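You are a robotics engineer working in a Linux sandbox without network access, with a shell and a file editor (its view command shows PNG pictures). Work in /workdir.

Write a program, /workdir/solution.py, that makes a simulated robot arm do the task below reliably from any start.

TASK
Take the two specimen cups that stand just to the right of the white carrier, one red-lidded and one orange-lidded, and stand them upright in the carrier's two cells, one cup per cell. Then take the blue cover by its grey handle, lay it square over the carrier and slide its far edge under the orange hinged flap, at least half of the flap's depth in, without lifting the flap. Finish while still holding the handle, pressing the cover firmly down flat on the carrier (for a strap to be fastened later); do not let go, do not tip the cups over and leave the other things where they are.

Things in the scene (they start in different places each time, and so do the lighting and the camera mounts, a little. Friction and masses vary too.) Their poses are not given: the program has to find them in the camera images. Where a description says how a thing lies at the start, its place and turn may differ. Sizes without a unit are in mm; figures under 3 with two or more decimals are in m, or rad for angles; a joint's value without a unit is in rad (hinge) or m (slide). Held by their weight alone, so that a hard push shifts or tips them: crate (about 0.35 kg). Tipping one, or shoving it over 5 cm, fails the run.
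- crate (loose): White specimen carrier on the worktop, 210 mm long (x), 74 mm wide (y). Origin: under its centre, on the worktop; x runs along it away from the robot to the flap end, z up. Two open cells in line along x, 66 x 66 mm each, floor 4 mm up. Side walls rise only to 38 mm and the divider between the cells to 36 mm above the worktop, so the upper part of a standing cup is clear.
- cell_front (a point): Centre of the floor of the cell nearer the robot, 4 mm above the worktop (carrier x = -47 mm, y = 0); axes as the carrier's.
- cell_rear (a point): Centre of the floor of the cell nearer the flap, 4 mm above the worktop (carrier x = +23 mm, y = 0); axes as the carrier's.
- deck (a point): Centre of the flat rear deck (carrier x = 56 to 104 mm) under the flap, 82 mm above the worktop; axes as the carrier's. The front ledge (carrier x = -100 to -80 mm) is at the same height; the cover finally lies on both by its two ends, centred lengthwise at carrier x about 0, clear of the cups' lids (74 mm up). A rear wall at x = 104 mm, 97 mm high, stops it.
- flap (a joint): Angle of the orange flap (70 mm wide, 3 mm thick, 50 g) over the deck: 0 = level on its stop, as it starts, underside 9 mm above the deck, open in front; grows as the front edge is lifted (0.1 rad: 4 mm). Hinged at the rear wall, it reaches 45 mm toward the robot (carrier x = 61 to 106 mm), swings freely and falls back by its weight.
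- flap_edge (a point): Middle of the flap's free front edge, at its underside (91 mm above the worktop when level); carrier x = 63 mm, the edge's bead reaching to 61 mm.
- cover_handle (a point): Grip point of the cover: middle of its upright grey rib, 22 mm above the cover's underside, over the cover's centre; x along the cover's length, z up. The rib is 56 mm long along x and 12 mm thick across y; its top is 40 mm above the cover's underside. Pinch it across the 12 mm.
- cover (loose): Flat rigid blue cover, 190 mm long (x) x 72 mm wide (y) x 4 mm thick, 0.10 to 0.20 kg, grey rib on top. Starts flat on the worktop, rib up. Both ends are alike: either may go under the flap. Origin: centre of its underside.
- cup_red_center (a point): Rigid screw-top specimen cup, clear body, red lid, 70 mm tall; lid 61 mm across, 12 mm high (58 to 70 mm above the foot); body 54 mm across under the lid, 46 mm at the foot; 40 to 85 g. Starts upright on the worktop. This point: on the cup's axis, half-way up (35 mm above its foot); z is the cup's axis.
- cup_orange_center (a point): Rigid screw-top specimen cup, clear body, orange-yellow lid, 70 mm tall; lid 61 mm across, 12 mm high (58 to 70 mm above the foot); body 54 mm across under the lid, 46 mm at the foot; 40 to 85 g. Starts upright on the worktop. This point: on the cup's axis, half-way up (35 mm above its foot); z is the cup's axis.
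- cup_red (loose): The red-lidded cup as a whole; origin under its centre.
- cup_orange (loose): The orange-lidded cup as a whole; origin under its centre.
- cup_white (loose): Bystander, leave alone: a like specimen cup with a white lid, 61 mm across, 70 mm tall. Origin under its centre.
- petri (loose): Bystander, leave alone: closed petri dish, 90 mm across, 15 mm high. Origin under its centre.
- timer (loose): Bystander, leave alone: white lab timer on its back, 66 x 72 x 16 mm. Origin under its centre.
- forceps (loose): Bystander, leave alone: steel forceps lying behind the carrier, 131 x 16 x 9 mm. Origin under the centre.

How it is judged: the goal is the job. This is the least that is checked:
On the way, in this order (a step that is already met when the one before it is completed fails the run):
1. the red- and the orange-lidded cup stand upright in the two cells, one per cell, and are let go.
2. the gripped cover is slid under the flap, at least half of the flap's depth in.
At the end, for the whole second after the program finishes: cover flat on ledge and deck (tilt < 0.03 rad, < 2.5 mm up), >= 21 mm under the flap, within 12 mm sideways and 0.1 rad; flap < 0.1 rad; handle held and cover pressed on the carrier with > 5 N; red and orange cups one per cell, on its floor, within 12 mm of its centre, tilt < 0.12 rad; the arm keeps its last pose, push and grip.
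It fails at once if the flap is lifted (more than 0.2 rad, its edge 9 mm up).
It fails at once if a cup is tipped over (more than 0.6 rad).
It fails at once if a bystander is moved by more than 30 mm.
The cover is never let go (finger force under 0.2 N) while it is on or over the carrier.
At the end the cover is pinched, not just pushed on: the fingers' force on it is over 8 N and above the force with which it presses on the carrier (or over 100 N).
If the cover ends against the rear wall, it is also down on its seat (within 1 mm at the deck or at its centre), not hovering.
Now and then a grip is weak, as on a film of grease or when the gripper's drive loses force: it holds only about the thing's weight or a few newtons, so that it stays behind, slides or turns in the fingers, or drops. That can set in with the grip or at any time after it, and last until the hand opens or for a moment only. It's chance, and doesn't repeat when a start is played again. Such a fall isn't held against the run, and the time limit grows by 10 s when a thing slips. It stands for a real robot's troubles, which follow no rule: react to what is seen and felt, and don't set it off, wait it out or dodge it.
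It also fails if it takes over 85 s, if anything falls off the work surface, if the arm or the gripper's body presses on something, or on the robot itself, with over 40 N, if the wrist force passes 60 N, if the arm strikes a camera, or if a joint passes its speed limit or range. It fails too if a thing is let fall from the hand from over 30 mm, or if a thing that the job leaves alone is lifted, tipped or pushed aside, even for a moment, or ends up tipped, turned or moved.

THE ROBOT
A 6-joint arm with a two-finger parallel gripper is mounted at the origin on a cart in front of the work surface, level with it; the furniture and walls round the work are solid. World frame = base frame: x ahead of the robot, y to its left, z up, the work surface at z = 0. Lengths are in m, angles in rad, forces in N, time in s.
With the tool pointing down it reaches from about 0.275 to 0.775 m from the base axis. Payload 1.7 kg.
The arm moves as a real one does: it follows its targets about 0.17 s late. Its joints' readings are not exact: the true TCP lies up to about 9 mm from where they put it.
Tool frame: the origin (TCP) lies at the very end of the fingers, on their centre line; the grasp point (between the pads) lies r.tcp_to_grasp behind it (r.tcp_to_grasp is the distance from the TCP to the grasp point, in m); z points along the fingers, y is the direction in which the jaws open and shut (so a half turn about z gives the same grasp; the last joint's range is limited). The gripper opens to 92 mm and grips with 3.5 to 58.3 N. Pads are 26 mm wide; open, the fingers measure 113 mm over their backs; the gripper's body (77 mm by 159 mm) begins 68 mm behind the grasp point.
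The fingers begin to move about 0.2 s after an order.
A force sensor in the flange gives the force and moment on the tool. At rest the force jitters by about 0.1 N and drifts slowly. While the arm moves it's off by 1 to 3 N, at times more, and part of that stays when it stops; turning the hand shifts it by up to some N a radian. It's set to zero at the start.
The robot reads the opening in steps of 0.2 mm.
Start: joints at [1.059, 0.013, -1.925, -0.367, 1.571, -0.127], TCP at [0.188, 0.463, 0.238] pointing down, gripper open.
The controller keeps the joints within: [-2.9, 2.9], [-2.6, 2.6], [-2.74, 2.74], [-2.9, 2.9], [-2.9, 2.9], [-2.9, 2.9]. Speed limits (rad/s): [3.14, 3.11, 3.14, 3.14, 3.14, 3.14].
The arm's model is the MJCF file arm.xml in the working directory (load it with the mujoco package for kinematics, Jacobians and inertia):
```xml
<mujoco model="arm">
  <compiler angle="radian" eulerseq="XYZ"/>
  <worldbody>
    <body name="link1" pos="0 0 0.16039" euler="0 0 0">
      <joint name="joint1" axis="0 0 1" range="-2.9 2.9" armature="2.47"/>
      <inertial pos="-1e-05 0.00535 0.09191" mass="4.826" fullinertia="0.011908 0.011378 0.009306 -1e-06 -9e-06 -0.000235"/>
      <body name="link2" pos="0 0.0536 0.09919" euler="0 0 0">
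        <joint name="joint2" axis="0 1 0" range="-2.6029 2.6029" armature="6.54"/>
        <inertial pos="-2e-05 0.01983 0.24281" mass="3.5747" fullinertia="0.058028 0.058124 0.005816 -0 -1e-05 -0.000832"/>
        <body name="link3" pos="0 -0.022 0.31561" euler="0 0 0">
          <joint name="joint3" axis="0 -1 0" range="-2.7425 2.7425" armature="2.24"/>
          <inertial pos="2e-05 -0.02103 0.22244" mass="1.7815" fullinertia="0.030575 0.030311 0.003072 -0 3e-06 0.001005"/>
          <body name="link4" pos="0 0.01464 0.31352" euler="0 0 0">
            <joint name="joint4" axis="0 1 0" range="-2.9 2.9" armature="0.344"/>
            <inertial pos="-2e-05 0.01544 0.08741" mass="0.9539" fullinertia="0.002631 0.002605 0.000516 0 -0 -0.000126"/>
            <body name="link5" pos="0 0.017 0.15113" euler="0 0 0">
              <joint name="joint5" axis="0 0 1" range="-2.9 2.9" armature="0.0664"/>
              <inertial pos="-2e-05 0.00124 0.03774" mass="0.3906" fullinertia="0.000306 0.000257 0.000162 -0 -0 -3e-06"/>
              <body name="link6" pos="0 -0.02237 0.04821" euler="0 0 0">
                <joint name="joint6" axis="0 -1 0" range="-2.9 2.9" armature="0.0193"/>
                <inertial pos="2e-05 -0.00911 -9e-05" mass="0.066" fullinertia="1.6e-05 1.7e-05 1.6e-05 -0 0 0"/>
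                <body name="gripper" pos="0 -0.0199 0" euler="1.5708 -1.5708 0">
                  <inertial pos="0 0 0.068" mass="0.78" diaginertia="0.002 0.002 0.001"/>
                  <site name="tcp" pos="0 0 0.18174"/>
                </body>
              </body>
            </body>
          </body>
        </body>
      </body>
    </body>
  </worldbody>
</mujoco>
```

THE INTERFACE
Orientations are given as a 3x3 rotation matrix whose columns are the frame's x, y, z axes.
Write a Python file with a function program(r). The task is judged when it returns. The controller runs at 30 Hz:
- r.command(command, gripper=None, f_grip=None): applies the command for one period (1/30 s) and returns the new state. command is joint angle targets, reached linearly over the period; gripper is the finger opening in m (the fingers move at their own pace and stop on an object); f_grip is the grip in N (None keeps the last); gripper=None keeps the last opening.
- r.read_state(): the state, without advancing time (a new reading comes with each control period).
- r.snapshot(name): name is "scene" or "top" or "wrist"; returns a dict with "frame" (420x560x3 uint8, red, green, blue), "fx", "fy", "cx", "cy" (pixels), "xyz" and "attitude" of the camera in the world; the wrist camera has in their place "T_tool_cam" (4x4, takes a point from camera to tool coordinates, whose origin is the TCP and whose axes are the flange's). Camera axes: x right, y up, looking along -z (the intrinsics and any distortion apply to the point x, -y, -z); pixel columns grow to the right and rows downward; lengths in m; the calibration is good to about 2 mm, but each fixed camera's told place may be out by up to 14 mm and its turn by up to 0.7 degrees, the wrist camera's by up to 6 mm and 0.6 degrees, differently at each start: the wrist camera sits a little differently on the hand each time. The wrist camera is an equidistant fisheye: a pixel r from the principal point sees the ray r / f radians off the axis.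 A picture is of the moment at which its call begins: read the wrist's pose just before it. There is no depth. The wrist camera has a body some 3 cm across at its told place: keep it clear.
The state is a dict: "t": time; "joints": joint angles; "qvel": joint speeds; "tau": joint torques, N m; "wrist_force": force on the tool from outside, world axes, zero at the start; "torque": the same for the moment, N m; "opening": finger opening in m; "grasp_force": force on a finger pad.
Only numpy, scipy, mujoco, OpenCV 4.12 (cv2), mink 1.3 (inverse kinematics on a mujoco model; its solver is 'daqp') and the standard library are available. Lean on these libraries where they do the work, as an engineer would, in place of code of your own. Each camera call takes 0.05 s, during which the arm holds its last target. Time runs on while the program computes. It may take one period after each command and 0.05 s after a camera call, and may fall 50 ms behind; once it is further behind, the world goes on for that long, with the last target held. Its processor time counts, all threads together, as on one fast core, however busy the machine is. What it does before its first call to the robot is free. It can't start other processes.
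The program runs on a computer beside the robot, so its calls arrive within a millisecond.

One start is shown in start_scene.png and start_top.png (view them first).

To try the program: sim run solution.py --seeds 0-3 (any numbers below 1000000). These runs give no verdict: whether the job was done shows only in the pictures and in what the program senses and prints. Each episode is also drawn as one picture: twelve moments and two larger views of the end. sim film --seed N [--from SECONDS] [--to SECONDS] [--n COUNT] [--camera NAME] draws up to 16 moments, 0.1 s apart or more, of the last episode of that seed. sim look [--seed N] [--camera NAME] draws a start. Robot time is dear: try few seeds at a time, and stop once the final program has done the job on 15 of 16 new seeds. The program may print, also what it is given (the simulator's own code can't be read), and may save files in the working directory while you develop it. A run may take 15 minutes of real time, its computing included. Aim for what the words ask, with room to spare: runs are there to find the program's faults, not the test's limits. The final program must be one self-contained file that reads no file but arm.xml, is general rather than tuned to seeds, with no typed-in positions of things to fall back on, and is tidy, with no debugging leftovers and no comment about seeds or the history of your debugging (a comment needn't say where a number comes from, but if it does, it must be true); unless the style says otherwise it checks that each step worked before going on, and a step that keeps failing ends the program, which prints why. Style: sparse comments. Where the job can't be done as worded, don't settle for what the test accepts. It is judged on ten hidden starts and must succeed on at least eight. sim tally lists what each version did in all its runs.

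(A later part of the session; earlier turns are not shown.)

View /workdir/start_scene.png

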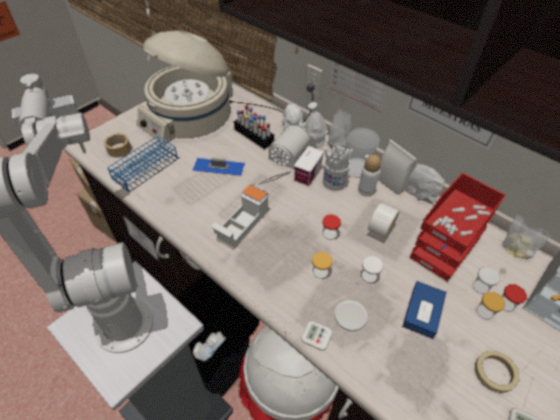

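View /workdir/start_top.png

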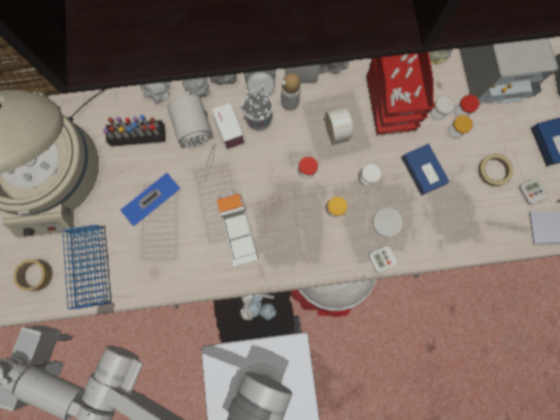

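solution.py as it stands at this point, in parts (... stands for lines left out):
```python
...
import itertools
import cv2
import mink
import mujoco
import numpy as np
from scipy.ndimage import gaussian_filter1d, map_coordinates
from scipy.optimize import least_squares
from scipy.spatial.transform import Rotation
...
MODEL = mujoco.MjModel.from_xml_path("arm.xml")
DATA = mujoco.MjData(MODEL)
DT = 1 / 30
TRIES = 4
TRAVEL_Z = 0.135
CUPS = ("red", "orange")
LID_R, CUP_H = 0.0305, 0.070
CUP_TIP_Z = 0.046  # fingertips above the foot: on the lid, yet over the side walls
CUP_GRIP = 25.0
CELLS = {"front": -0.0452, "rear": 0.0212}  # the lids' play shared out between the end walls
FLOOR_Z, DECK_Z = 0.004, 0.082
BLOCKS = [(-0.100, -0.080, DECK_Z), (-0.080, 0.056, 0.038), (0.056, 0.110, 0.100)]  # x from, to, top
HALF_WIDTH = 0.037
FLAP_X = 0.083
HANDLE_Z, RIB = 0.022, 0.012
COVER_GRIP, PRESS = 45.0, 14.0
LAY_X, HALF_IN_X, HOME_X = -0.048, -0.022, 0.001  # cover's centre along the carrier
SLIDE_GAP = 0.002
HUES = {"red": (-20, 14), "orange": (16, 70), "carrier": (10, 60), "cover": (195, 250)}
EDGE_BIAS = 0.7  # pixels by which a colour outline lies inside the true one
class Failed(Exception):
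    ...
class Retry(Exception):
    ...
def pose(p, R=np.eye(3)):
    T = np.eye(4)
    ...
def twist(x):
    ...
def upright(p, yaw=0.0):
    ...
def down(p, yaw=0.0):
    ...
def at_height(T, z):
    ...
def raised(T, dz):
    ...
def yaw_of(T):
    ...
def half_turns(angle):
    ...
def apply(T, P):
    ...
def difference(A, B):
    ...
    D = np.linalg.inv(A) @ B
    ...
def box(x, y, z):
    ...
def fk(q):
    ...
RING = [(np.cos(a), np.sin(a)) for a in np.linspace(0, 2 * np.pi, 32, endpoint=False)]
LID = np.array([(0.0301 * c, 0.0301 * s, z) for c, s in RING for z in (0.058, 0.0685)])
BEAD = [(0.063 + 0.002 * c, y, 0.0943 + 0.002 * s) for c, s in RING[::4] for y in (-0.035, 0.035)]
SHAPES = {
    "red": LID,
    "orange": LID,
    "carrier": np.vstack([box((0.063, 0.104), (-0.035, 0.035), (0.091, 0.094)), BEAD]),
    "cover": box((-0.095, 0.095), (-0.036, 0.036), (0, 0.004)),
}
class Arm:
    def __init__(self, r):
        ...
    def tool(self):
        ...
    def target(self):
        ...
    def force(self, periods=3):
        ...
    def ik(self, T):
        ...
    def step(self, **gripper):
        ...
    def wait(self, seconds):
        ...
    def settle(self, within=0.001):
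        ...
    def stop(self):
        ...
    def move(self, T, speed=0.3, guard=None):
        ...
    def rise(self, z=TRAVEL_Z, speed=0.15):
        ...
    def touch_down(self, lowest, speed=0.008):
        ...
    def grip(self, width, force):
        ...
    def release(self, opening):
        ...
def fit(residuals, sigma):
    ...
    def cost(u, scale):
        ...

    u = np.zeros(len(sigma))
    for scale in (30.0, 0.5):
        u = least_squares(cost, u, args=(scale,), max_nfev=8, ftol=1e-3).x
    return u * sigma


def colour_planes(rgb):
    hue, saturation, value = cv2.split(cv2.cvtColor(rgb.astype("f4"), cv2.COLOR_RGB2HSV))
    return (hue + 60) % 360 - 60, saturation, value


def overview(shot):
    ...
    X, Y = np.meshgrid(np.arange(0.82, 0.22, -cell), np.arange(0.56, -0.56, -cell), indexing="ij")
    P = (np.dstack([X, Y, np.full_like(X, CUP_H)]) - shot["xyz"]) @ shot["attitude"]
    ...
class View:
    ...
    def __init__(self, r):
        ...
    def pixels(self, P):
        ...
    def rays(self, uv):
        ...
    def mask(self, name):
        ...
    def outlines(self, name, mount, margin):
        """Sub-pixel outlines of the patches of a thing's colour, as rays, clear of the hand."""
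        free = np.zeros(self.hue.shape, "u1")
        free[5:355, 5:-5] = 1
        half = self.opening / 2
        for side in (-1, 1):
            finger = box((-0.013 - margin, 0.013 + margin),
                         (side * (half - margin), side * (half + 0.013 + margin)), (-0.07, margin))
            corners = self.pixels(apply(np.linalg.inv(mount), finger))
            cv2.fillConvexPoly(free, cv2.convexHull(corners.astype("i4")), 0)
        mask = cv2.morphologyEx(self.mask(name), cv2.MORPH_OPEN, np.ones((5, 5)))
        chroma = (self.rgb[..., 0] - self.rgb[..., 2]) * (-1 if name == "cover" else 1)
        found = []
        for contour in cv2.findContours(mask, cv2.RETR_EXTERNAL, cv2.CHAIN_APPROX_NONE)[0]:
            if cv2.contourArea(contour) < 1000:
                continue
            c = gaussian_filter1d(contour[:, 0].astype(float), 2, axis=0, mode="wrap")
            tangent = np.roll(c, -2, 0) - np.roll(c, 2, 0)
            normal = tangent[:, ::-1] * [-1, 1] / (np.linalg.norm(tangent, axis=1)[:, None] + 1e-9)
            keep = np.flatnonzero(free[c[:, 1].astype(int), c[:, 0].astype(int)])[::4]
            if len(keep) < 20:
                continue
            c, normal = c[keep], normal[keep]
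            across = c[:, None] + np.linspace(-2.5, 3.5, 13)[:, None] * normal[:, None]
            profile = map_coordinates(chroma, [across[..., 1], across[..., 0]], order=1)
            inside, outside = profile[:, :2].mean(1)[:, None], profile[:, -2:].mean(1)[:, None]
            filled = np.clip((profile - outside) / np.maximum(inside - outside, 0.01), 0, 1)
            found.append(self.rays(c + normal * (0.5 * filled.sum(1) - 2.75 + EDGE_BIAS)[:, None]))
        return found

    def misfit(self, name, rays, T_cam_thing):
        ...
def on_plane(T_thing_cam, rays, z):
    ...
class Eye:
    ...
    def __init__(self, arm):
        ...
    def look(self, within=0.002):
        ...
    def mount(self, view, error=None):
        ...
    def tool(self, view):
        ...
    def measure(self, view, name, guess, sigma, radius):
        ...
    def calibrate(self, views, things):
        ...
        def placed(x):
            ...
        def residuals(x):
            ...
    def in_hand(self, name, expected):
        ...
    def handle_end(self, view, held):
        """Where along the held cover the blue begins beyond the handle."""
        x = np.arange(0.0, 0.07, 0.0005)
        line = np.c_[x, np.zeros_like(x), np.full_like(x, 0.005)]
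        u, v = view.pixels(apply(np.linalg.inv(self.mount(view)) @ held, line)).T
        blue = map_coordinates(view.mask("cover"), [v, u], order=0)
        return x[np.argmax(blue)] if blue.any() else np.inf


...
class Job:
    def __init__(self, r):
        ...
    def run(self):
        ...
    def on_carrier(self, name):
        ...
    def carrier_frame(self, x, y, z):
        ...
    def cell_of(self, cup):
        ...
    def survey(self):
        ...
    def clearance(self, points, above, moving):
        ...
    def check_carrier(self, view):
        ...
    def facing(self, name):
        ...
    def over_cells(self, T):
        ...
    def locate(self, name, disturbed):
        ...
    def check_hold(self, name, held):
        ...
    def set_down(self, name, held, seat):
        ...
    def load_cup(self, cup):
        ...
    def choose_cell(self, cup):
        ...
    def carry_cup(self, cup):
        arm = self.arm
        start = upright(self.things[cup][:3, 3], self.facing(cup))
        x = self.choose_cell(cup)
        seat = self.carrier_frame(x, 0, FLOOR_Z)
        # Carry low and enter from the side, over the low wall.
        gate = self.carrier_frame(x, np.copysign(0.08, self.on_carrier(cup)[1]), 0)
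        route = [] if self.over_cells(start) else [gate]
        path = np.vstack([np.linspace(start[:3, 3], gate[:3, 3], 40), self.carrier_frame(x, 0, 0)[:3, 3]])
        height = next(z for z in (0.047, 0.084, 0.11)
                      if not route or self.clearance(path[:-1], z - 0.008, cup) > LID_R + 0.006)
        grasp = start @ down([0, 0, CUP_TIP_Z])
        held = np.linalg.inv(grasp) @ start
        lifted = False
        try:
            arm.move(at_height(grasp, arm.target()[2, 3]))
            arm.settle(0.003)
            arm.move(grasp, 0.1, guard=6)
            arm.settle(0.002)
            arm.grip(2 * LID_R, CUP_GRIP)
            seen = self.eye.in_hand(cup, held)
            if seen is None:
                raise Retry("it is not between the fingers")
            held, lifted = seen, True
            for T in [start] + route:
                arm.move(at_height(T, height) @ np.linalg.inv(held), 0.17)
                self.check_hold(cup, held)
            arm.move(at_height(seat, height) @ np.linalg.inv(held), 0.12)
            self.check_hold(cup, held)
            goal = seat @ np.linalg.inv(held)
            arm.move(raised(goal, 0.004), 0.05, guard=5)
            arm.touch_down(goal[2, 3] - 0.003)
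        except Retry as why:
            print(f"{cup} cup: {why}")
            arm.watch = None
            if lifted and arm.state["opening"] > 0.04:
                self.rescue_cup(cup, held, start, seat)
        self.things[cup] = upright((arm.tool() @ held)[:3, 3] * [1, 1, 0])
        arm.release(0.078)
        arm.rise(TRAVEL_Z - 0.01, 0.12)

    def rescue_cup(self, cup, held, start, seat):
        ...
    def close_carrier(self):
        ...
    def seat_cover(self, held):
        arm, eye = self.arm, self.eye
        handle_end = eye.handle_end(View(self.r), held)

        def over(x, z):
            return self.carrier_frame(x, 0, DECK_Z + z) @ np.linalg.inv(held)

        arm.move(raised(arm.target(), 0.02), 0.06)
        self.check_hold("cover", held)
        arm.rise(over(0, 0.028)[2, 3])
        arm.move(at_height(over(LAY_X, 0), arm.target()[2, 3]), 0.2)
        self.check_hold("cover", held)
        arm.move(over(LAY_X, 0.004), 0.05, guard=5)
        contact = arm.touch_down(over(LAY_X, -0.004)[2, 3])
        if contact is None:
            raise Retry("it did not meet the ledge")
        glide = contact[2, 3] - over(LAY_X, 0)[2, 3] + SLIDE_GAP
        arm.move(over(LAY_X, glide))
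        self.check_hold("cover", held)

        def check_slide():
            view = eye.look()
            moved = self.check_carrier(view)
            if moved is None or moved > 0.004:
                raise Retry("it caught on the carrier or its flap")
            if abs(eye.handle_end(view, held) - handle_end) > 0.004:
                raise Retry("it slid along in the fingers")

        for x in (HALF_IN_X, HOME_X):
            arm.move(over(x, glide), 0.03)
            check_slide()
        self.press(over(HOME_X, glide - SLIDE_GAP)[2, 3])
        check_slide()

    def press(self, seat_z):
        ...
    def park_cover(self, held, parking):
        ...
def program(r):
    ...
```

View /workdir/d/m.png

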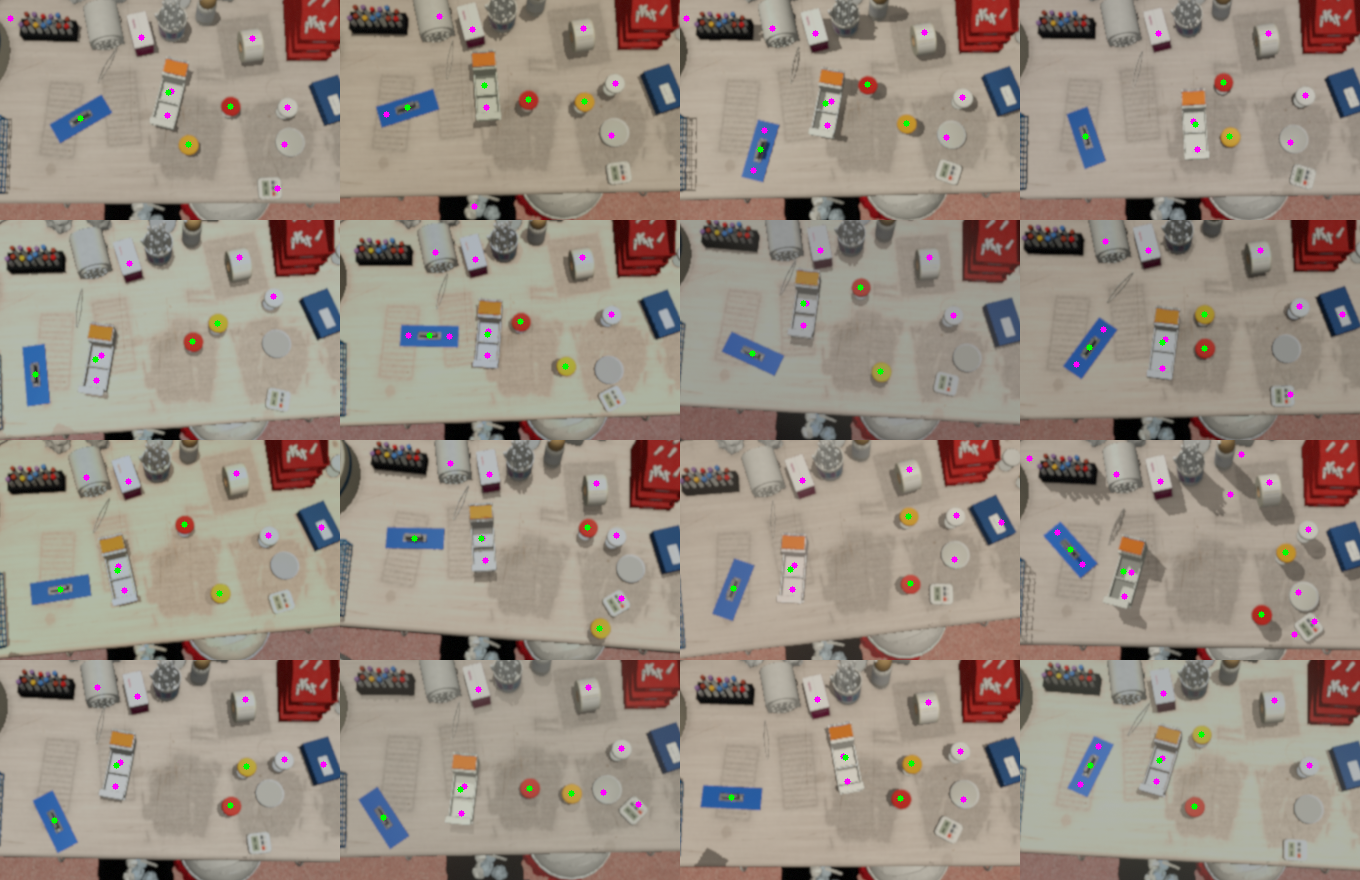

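```bash
cd /workdir; cat solution.py devtail.py > dev.py; sim run dev.py --seeds 0-1
```

```text
seed 0: ran (46.48 s, 0.17 s of it while the program computed)
  peaks (forces smoothed over 0.04 s; joint_speed as a share of its limit): {'wrist_N': 7.22, 'joint_speed': 0.68}
  printed:
    7.5 survey [ 2.56 -1.52  2.03  5.48 -4.18 -3.65] [-0.06  8.2  -3.56 -0.   -1.29  0.97] {'carrier': ([0.603, -0.086], -0.24), 'cover': ([0.545, 0.194], -1.02), 'red': ([0.57, -0.274], 0.02), 'orange': ([0.452, -0.144], 0.02)}[[0.8, 0.13], [0.78, -0.0], [0.77, -0.35], [0.77, 0.56], [0.55, -0.44], [0.44, -0.43]]
    8.7 locate orange [-133.29  -93.93    0.75] z 0.8
    10.7 in_hand orange [-0.75 -0.19 -1.18  0.   -0.   -0.  ]
    11.5 in_hand orange [-0.02 -0.04 -0.15  0.   -0.   -0.  ]
    12.4 in_hand orange [ 0.01 -0.   -0.04  0.   -0.   -0.  ]
    13.4 in_hand orange [-0.08 -0.02 -0.26  0.   -0.   -0.  ]
    15.2 touch_down 2.98 above lowest
    16.7 locate orange [-43.97   0.41   5.73] z 5.7
    16.7 check_carrier 0.16
    17.8 locate red [  13.8  -191.43    0.68] z 0.7
    19.8 in_hand red [-0.79 -0.14 -1.49  0.   -0.   -0.  ]
    20.7 in_hand red [-0.06 -0.04 -0.13  0.   -0.   -0.  ]
    21.7 in_hand red [-0.04 -0.12 -0.04  0.   -0.   -0.  ]
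    22.6 in_hand red [-1.13 -1.09 -3.97 -0.   -0.   -0.  ]
    red cup: it moved in the fingers
    23.0 in_hand red [-1.05 -1.05 -3.78 -0.   -0.   -0.  ]
    24.7 touch_down 2.71 above lowest
    26.2 locate red [22.38  0.32  5.03] z 5.0
    26.2 check_carrier 0.2
    27.7 locate cover [-123.85  257.03    0.3 ] z 0.3
    30.0 in_hand cover None
    cover: it is not between the fingers
    31.8 locate cover [-123.56  257.48    0.88] z 0.9
    34.3 in_hand cover None
    cover: it is not between the fingers
    36.0 locate cover [-123.12  257.83    0.99] z 1.0
    38.5 in_hand cover None
    cover: it is not between the fingers
    40.3 locate cover [-122.66  258.18    0.98] z 1.0
    42.8 in_hand cover None
    cover: it is not between the fingers
    Stopped: the cover is not seated after 4 tries
    after 1 s F [  2.61 -12.06  -0.17] grip 0.0
    d/r_1799214171222.pkl
seed 1: ran (47.26 s, 0.11 s of it while the program computed)
  peaks (forces smoothed over 0.04 s; joint_speed as a share of its limit): {'wrist_N': 6.5, 'joint_speed': 0.68}
  printed:
    7.5 survey [ 2.6   4.26  1.31  1.53 -2.71 -2.05] [ 0.07  6.45 -5.15  0.46 -0.94  1.24] {'carrier': ([0.601, -0.042], 0.07), 'cover': ([0.556, 0.21], -1.27), 'red': ([0.561, -0.171], 0.02), 'orange': ([0.544, -0.34], 0.0)}[[0.82, 0.1], [0.78, -0.0], [0.78, -0.35], [0.6, -0.44], [0.52, 0.25], [0.49, 0.54], [0.44, -0.41], [0.24, -0.01]]
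    8.6 locate red [ -49.55 -125.28   -0.12] z -0.1
    10.6 in_hand red [ 0.56  0.11  0.05 -0.   -0.    0.  ]
    11.4 in_hand red [-0.02 -0.12 -0.13 -0.   -0.   -0.  ]
    12.4 in_hand red [-0.07 -0.02 -0.19 -0.   -0.    0.  ]
    13.3 in_hand red [ 0.03 -0.06  0.09  0.    0.   -0.  ]
    15.1 touch_down 3.37 above lowest
    16.6 locate red [20.82 -0.28  3.85] z 3.8
    16.6 check_carrier 0.12
    18.0 locate orange [ -70.09 -294.61    0.26] z 0.3
    20.1 in_hand orange [ 0.36  0.11 -0.4   0.   -0.    0.  ]
    21.0 in_hand orange [-0.   -0.06 -0.12  0.   -0.    0.  ]
    22.6 in_hand orange [-0.07 -0.04 -0.16  0.   -0.    0.  ]
    23.5 in_hand orange [ 0.03  0.   -0.03  0.   -0.    0.  ]
    25.3 touch_down 3.34 above lowest
    26.8 locate orange [-45.54  -0.21   4.33] z 4.3
    26.8 check_carrier 0.17
    28.5 locate cover [-26.36 255.01   0.96] z 1.0
    30.9 in_hand cover None
    cover: it is not between the fingers
    32.6 locate cover [-26.44 254.99   1.42] z 1.4
    35.1 in_hand cover None
    cover: it is not between the fingers
    36.8 locate cover [-26.48 254.92   1.34] z 1.3
    39.4 in_hand cover None
    cover: it is not between the fingers
    41.0 locate cover [-26.48 254.93   1.41] z 1.4
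    43.6 in_hand cover None
    cover: it is not between the fingers
    Stopped: the cover is not seated after 4 tries
    after 1 s F [-6.81  4.84 -0.19] grip 0.0
    d/r_1799214170893.pkl
seed 0 drawn, picture: /workdir/pics/film_7_0.png
seed 1 drawn, picture: /workdir/pics/film_7_1.png
2 run
```

```bash
cd /workdir; cat > show.py <<'E'
import sys,pickle,cv2,numpy as np
L=pickle.load(open(sys.argv[1],'rb')); ims=[]
for t in map(float,sys.argv[2:]):
    n,st,c=min((s for s in L['shots'] if s[0]=='wrist'),key=lambda s:abs(s[1]['t']-t)); im=c['frame'][...,::-1].copy()
    cv2.putText(im,'%.1f'%st['t'],(5,20),0,.7,(0,255,255),2); ims.append(im)
while len(ims)%3: ims.append(ims[0]*0)
cv2.imwrite('d/m.png',np.vstack([np.hstack(ims[i:i+3]) for i in range(0,len(ims),3)]))
E
python3 show.py d/r_1799214171222.pkl 19.8 21.7 22.6 23 26.2 30
python3 - <<'E'
import pickle,numpy as np
np.set_printoptions(precision=2,suppress=True)
from solution import *
L=pickle.load(open('d/r_1799214171222.pkl','rb'))
for q,k,s in L['steps']:
    if 21.7<s['t']<22.7 or 23.8<s['t']<25.2: print('%.2f'%s['t'],k,s['wrist_force'],'%.1f %.1f'%(s['grasp_force'],s['opening']*1e3),(fk(q)[2,3]*1e3).round(2),(fk(s['joints'])[2,3]*1e3).round(2))
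E
```

View /workdir/d/m.png

```text
21.74 {} [ 5.49 -7.01 -1.58] 25.0 60.7 101.22 101.97
21.77 {} [ 5.69 -6.84 -1.61] 25.0 60.7 101.21 101.97
21.81 {} [ 5.7  -6.89 -1.54] 25.0 60.7 101.21 102.0
21.84 {} [ 5.74 -6.91 -1.07] 25.0 60.7 101.21 102.0
21.88 {} [ 5.15 -8.07 -1.01] 25.0 60.7 101.21 102.0
21.91 {} [ 5.31 -7.87  0.03] 25.0 60.7 101.21 101.98
21.94 {} [ 5.42 -6.83 -0.15] 25.0 60.7 101.21 101.91
21.98 {} [ 4.21 -7.56 -0.39] 25.0 60.7 101.21 101.79
22.01 {} [ 5.12 -6.71 -0.48] 25.0 60.7 101.22 101.69
22.04 {} [ 4.99 -7.25 -0.26] 25.0 60.7 101.22 101.65
22.07 {} [ 5.32 -7.76 -0.22] 25.0 60.7 101.22 101.64
22.11 {} [ 5.35 -7.96 -0.93] 25.0 60.7 101.22 101.63
22.14 {} [ 6.07 -7.06 -0.98] 25.0 60.7 101.23 101.62
22.18 {} [ 5.27 -7.26 -1.18] 25.0 60.7 101.23 101.63
22.21 {} [ 5.3  -6.46 -1.67] 25.0 60.7 101.23 101.63
22.24 {} [ 4.19 -6.72 -0.01] 25.0 60.7 101.24 101.7
22.27 {} [ 4.75 -6.55 -0.78] 25.0 60.7 101.24 101.88
22.31 {} [ 5.82 -6.17 -0.57] 25.0 60.7 101.24 102.09
22.34 {} [ 5.48 -6.1  -0.9 ] 25.0 60.7 101.24 102.33
22.38 {} [ 5.39 -4.95 -0.38] 25.0 60.7 101.24 102.43
22.41 {} [ 5.93 -6.29 -0.92] 25.0 60.7 101.24 102.34
22.44 {} [ 5.48 -6.06 -0.83] 25.0 60.7 101.24 102.2
22.48 {} [ 5.63 -6.52 -0.85] 25.0 60.7 101.24 102.0
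22.51 {} [ 5.39 -6.22 -0.59] 25.0 60.7 101.24 101.78
22.54 {} [ 5.63 -6.9  -1.04] 25.0 60.7 101.24 101.6
22.57 {} [ 5.33 -6.86 -0.73] 25.0 60.7 101.24 101.46
22.61 {} [ 4.9  -7.19 -0.85] 25.0 60.7 101.24 101.36
22.69 {} [ 5.29 -7.37 -1.1 ] 25.0 60.7 101.24 101.29
23.81 {} [ 5.05 -7.4  -0.83] 25.0 60.7 66.96 66.85
23.84 {} [ 5.2  -7.46 -0.81] 25.0 60.7 66.56 66.91
23.88 {} [ 5.1  -7.46 -0.32] 25.0 60.7 66.16 66.95
23.91 {} [ 5.31 -7.53 -1.08] 25.0 60.7 65.76 67.0
23.94 {} [ 5.6  -7.02 -0.9 ] 25.0 60.7 65.36 67.1
23.98 {} [ 4.86 -7.43 -1.42] 25.0 60.7 64.95 67.23
24.01 {} [ 4.73 -7.35 -1.07] 25.0 60.7 64.55 67.28
24.04 {} [ 5.18 -7.08 -1.5 ] 25.0 60.7 64.15 67.14
24.07 {} [ 5.6  -7.   -2.17] 25.0 60.7 63.75 66.83
24.11 {} [ 5.57 -6.86 -1.03] 25.0 60.7 63.35 66.35
24.14 {} [ 5.6  -6.98 -0.97] 25.0 60.7 62.95 65.75
24.18 {} [ 5.51 -7.08 -0.77] 25.0 60.7 62.55 65.1
24.21 {} [ 5.73 -7.13 -0.84] 25.0 60.7 62.15 64.5
24.24 {} [ 6.48 -7.36 -0.67] 25.0 60.7 61.75 63.91
24.27 {} [ 6.05 -7.25 -0.74] 25.0 60.7 61.35 63.39
24.31 {} [ 5.65 -7.64 -0.71] 25.0 60.7 60.95 62.93
24.34 {} [ 5.79 -8.02 -0.24] 25.0 60.7 60.55 62.49
24.38 {} [ 5.81 -7.43 -0.25] 25.0 60.7 60.15 62.07
24.41 {} [ 5.46 -7.41 -0.08] 25.0 60.7 59.74 61.68
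24.44 {} [ 5.15 -7.76  0.05] 25.0 60.7 59.34 61.3
24.48 {} [ 4.85 -7.38 -0.32] 25.0 60.7 58.94 60.9
24.51 {} [ 4.89 -7.24 -0.22] 25.0 60.7 58.54 60.49
24.54 {} [ 4.98 -6.7  -0.32] 25.0 60.7 58.14 60.08
24.57 {} [ 5.47 -6.43 -0.4 ] 25.0 60.7 57.74 59.67
24.61 {} [ 5.6  -6.19 -0.05] 25.0 60.7 57.34 59.26
24.64 {} [ 4.93 -6.32 -0.25] 25.0 60.7 56.94 58.87
24.68 {} [ 4.89 -6.29 -0.04] 25.0 60.7 56.54 58.45
24.71 {} [ 4.48 -6.55 -0.38] 25.0 60.7 56.14 58.04
24.74 {} [ 2.69 -6.68  5.71] 25.0 60.7 55.74 57.87
24.77 {'gripper': 0.078} [ 2.5  -5.76  5.36] 25.0 60.7 57.87 57.87
24.81 {'gripper': 0.078} [ 2.03 -5.76  7.92] 25.0 60.7 57.87 57.89
24.84 {'gripper': 0.078} [ 2.83 -5.77  7.32] 25.0 60.7 57.87 57.9
24.88 {'gripper': 0.078} [ 2.47 -5.91  7.04] 25.0 60.7 57.87 57.87
24.91 {'gripper': 0.078} [ 2.3  -5.92  7.17] 25.0 60.7 57.87 57.88
24.94 {'gripper': 0.078} [ 2.66 -5.95  6.87] 25.0 60.7 57.87 57.89
24.98 {'gripper': 0.078} [ 4.74 -6.61 -1.18] 0.0 63.9 57.87 57.67
25.01 {'gripper': 0.078} [ 4.85 -6.74  0.37] 0.0 69.7 57.87 57.72
25.04 {'gripper': 0.078} [ 5.23 -6.99  0.32] 0.0 73.8 57.87 57.71
25.07 {'gripper': 0.078} [ 5.16 -6.78 -0.26] 0.0 76.0 57.87 57.6
25.11 {'gripper': 0.078} [ 5.2  -6.64 -0.59] 0.0 77.0 57.87 57.51
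25.14 {} [ 5.31 -6.9  -0.04] 0.0 77.4 58.37 57.39
25.18 {} [ 5.17 -6.82 -0.3 ] 0.0 77.7 59.87 57.32
```

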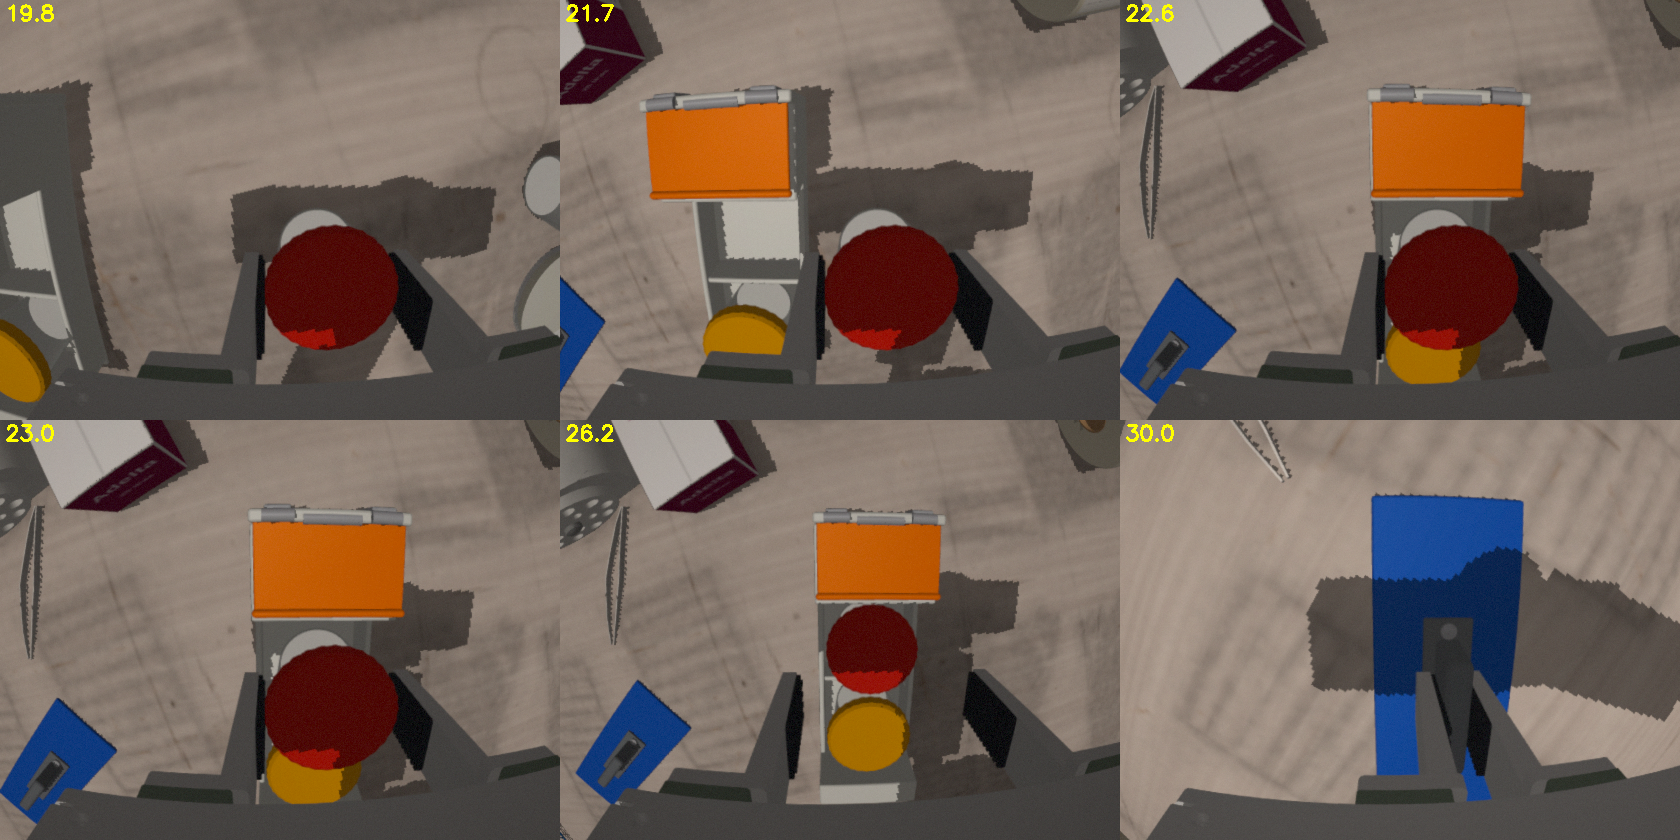

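```bash
cd /workdir; python3 - <<'E'
s=open('solution.py').read()
s=s.replace("""            keep = np.flatnonzero(free[c[:, 1].astype(int), c[:, 0].astype(int)])[::4]
            if len(keep) < 20:
                continue
            c, normal = c[keep], normal[keep]
""","""            c, normal = c[::4], normal[::4]
            # Skip stretches at the hand, against another strong colour or in a notch.
            hull = cv2.convexHull(contour)
            keep = ((sample(free, c) > 0.5) & (sample(self.saturation, c + 3.5 * normal) < 0.55)
                    & [cv2.pointPolygonTest(hull, tuple(p), True) < 6 for p in c])
            if keep.sum() < 20:
                continue
            c, normal = c[keep], normal[keep]
""")
s=s.replace("""            profile = map_coordinates(chroma, [across[..., 1], across[..., 0]], order=1)
""","""            profile = sample(chroma, across)
""")
s=s.replace("""        u, v = view.pixels(apply(np.linalg.inv(self.mount(view)) @ held, line)).T
        blue = map_coordinates(view.mask("cover"), [v, u], order=0)
""","""        blue = sample(view.mask("cover"), view.pixels(apply(np.linalg.inv(self.mount(view)) @ held, line)))
""")
s=s.replace("""def colour_planes(""","""def sample(image, uv):
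    return map_coordinates(image, [uv[..., 1], uv[..., 0]], order=1)


def colour_planes(""")
s=s.replace("""        path = np.vstack([np.linspace(start[:3, 3], gate[:3, 3], 40), self.carrier_frame(x, 0, 0)[:3, 3]])
""","""        path = np.linspace(start[:3, 3], gate[:3, 3], 40)
""").replace("path[:-1]","path")
s=s.replace("arm.touch_down(over(LAY_X, -0.004)[2, 3])","arm.touch_down(over(LAY_X, -0.004)[2, 3], 0.005)")
open('solution.py','w').write(s)
E
cat > replay.py <<'E'
from solution import *
import pickle
np.set_printoptions(precision=2,suppress=True,linewidth=170)
class Fake:
    def __init__(s,st,c): s.st,s.c=st,c
    def read_state(s): return s.st
    def snapshot(s,n): return s.c
def load(f):
    L=pickle.load(open(f,'rb'))
    def view(t):
        n,st,c=min((s for s in L['shots'] if s[0]=='wrist'),key=lambda s:abs(s[1]['t']-t)); return View(Fake(st,c))
    arm=Arm(Fake(L['steps'][0][2],None)); arm.offset=L['job']['off']; eye=Eye(arm); eye.error=L['job']['err']; eye.margin=.003
    return L,view,eye
E
python3 - <<'E'
from replay import *
for f,ts,tc in (('d/r_1799214171222.pkl',(30,34.3,38.5),(19.8,20.7,21.7,22.6,23)),('d/r_1799214170893.pkl',(30.9,35.1,39.4),())):
    L,view,eye=load(f)
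    for n,T,z in (('cover',ts,.0105),('red',tc,.046)):
      for t in T:
        eye.look=lambda:view(t); e=np.linalg.inv(down([0,0,z])); o=eye.in_hand(n,e); print(n,t,np.r_[difference(e,o)]*1e3, eye.handle_end(view(t),o))
E
```

```text
cover 30 [-0.57 -0.02 -0.91  0.42 -1.61 -0.73] 0.0385
cover 34.3 [-0.15 -0.08 -1.44  0.   10.54 -1.04] 0.038
cover 38.5 [-0.11 -0.07 -1.57 -0.19 12.4  -0.19] 0.038
red 19.8 [-0.79 -0.18 -1.48  0.   -0.   -0.  ] inf
red 20.7 [-0.84 -0.2  -1.6   0.   -0.   -0.  ] inf
red 21.7 [-0.8  -0.24 -1.47  0.   -0.   -0.  ] inf
red 22.6 [-0.81 -0.35 -1.59  0.   -0.   -0.  ] inf
red 23 [-0.72 -0.2  -1.31  0.   -0.   -0.  ] inf
cover 30.9 [ 0.04  0.09 -0.86 -0.33  5.35  0.02] 0.038
cover 35.1 [ 0.22  0.07 -1.37 -0.3   7.98 -0.32] 0.038
cover 39.4 [-0.05  0.12 -1.25 -0.29  6.26 -0.1 ] 0.038
```

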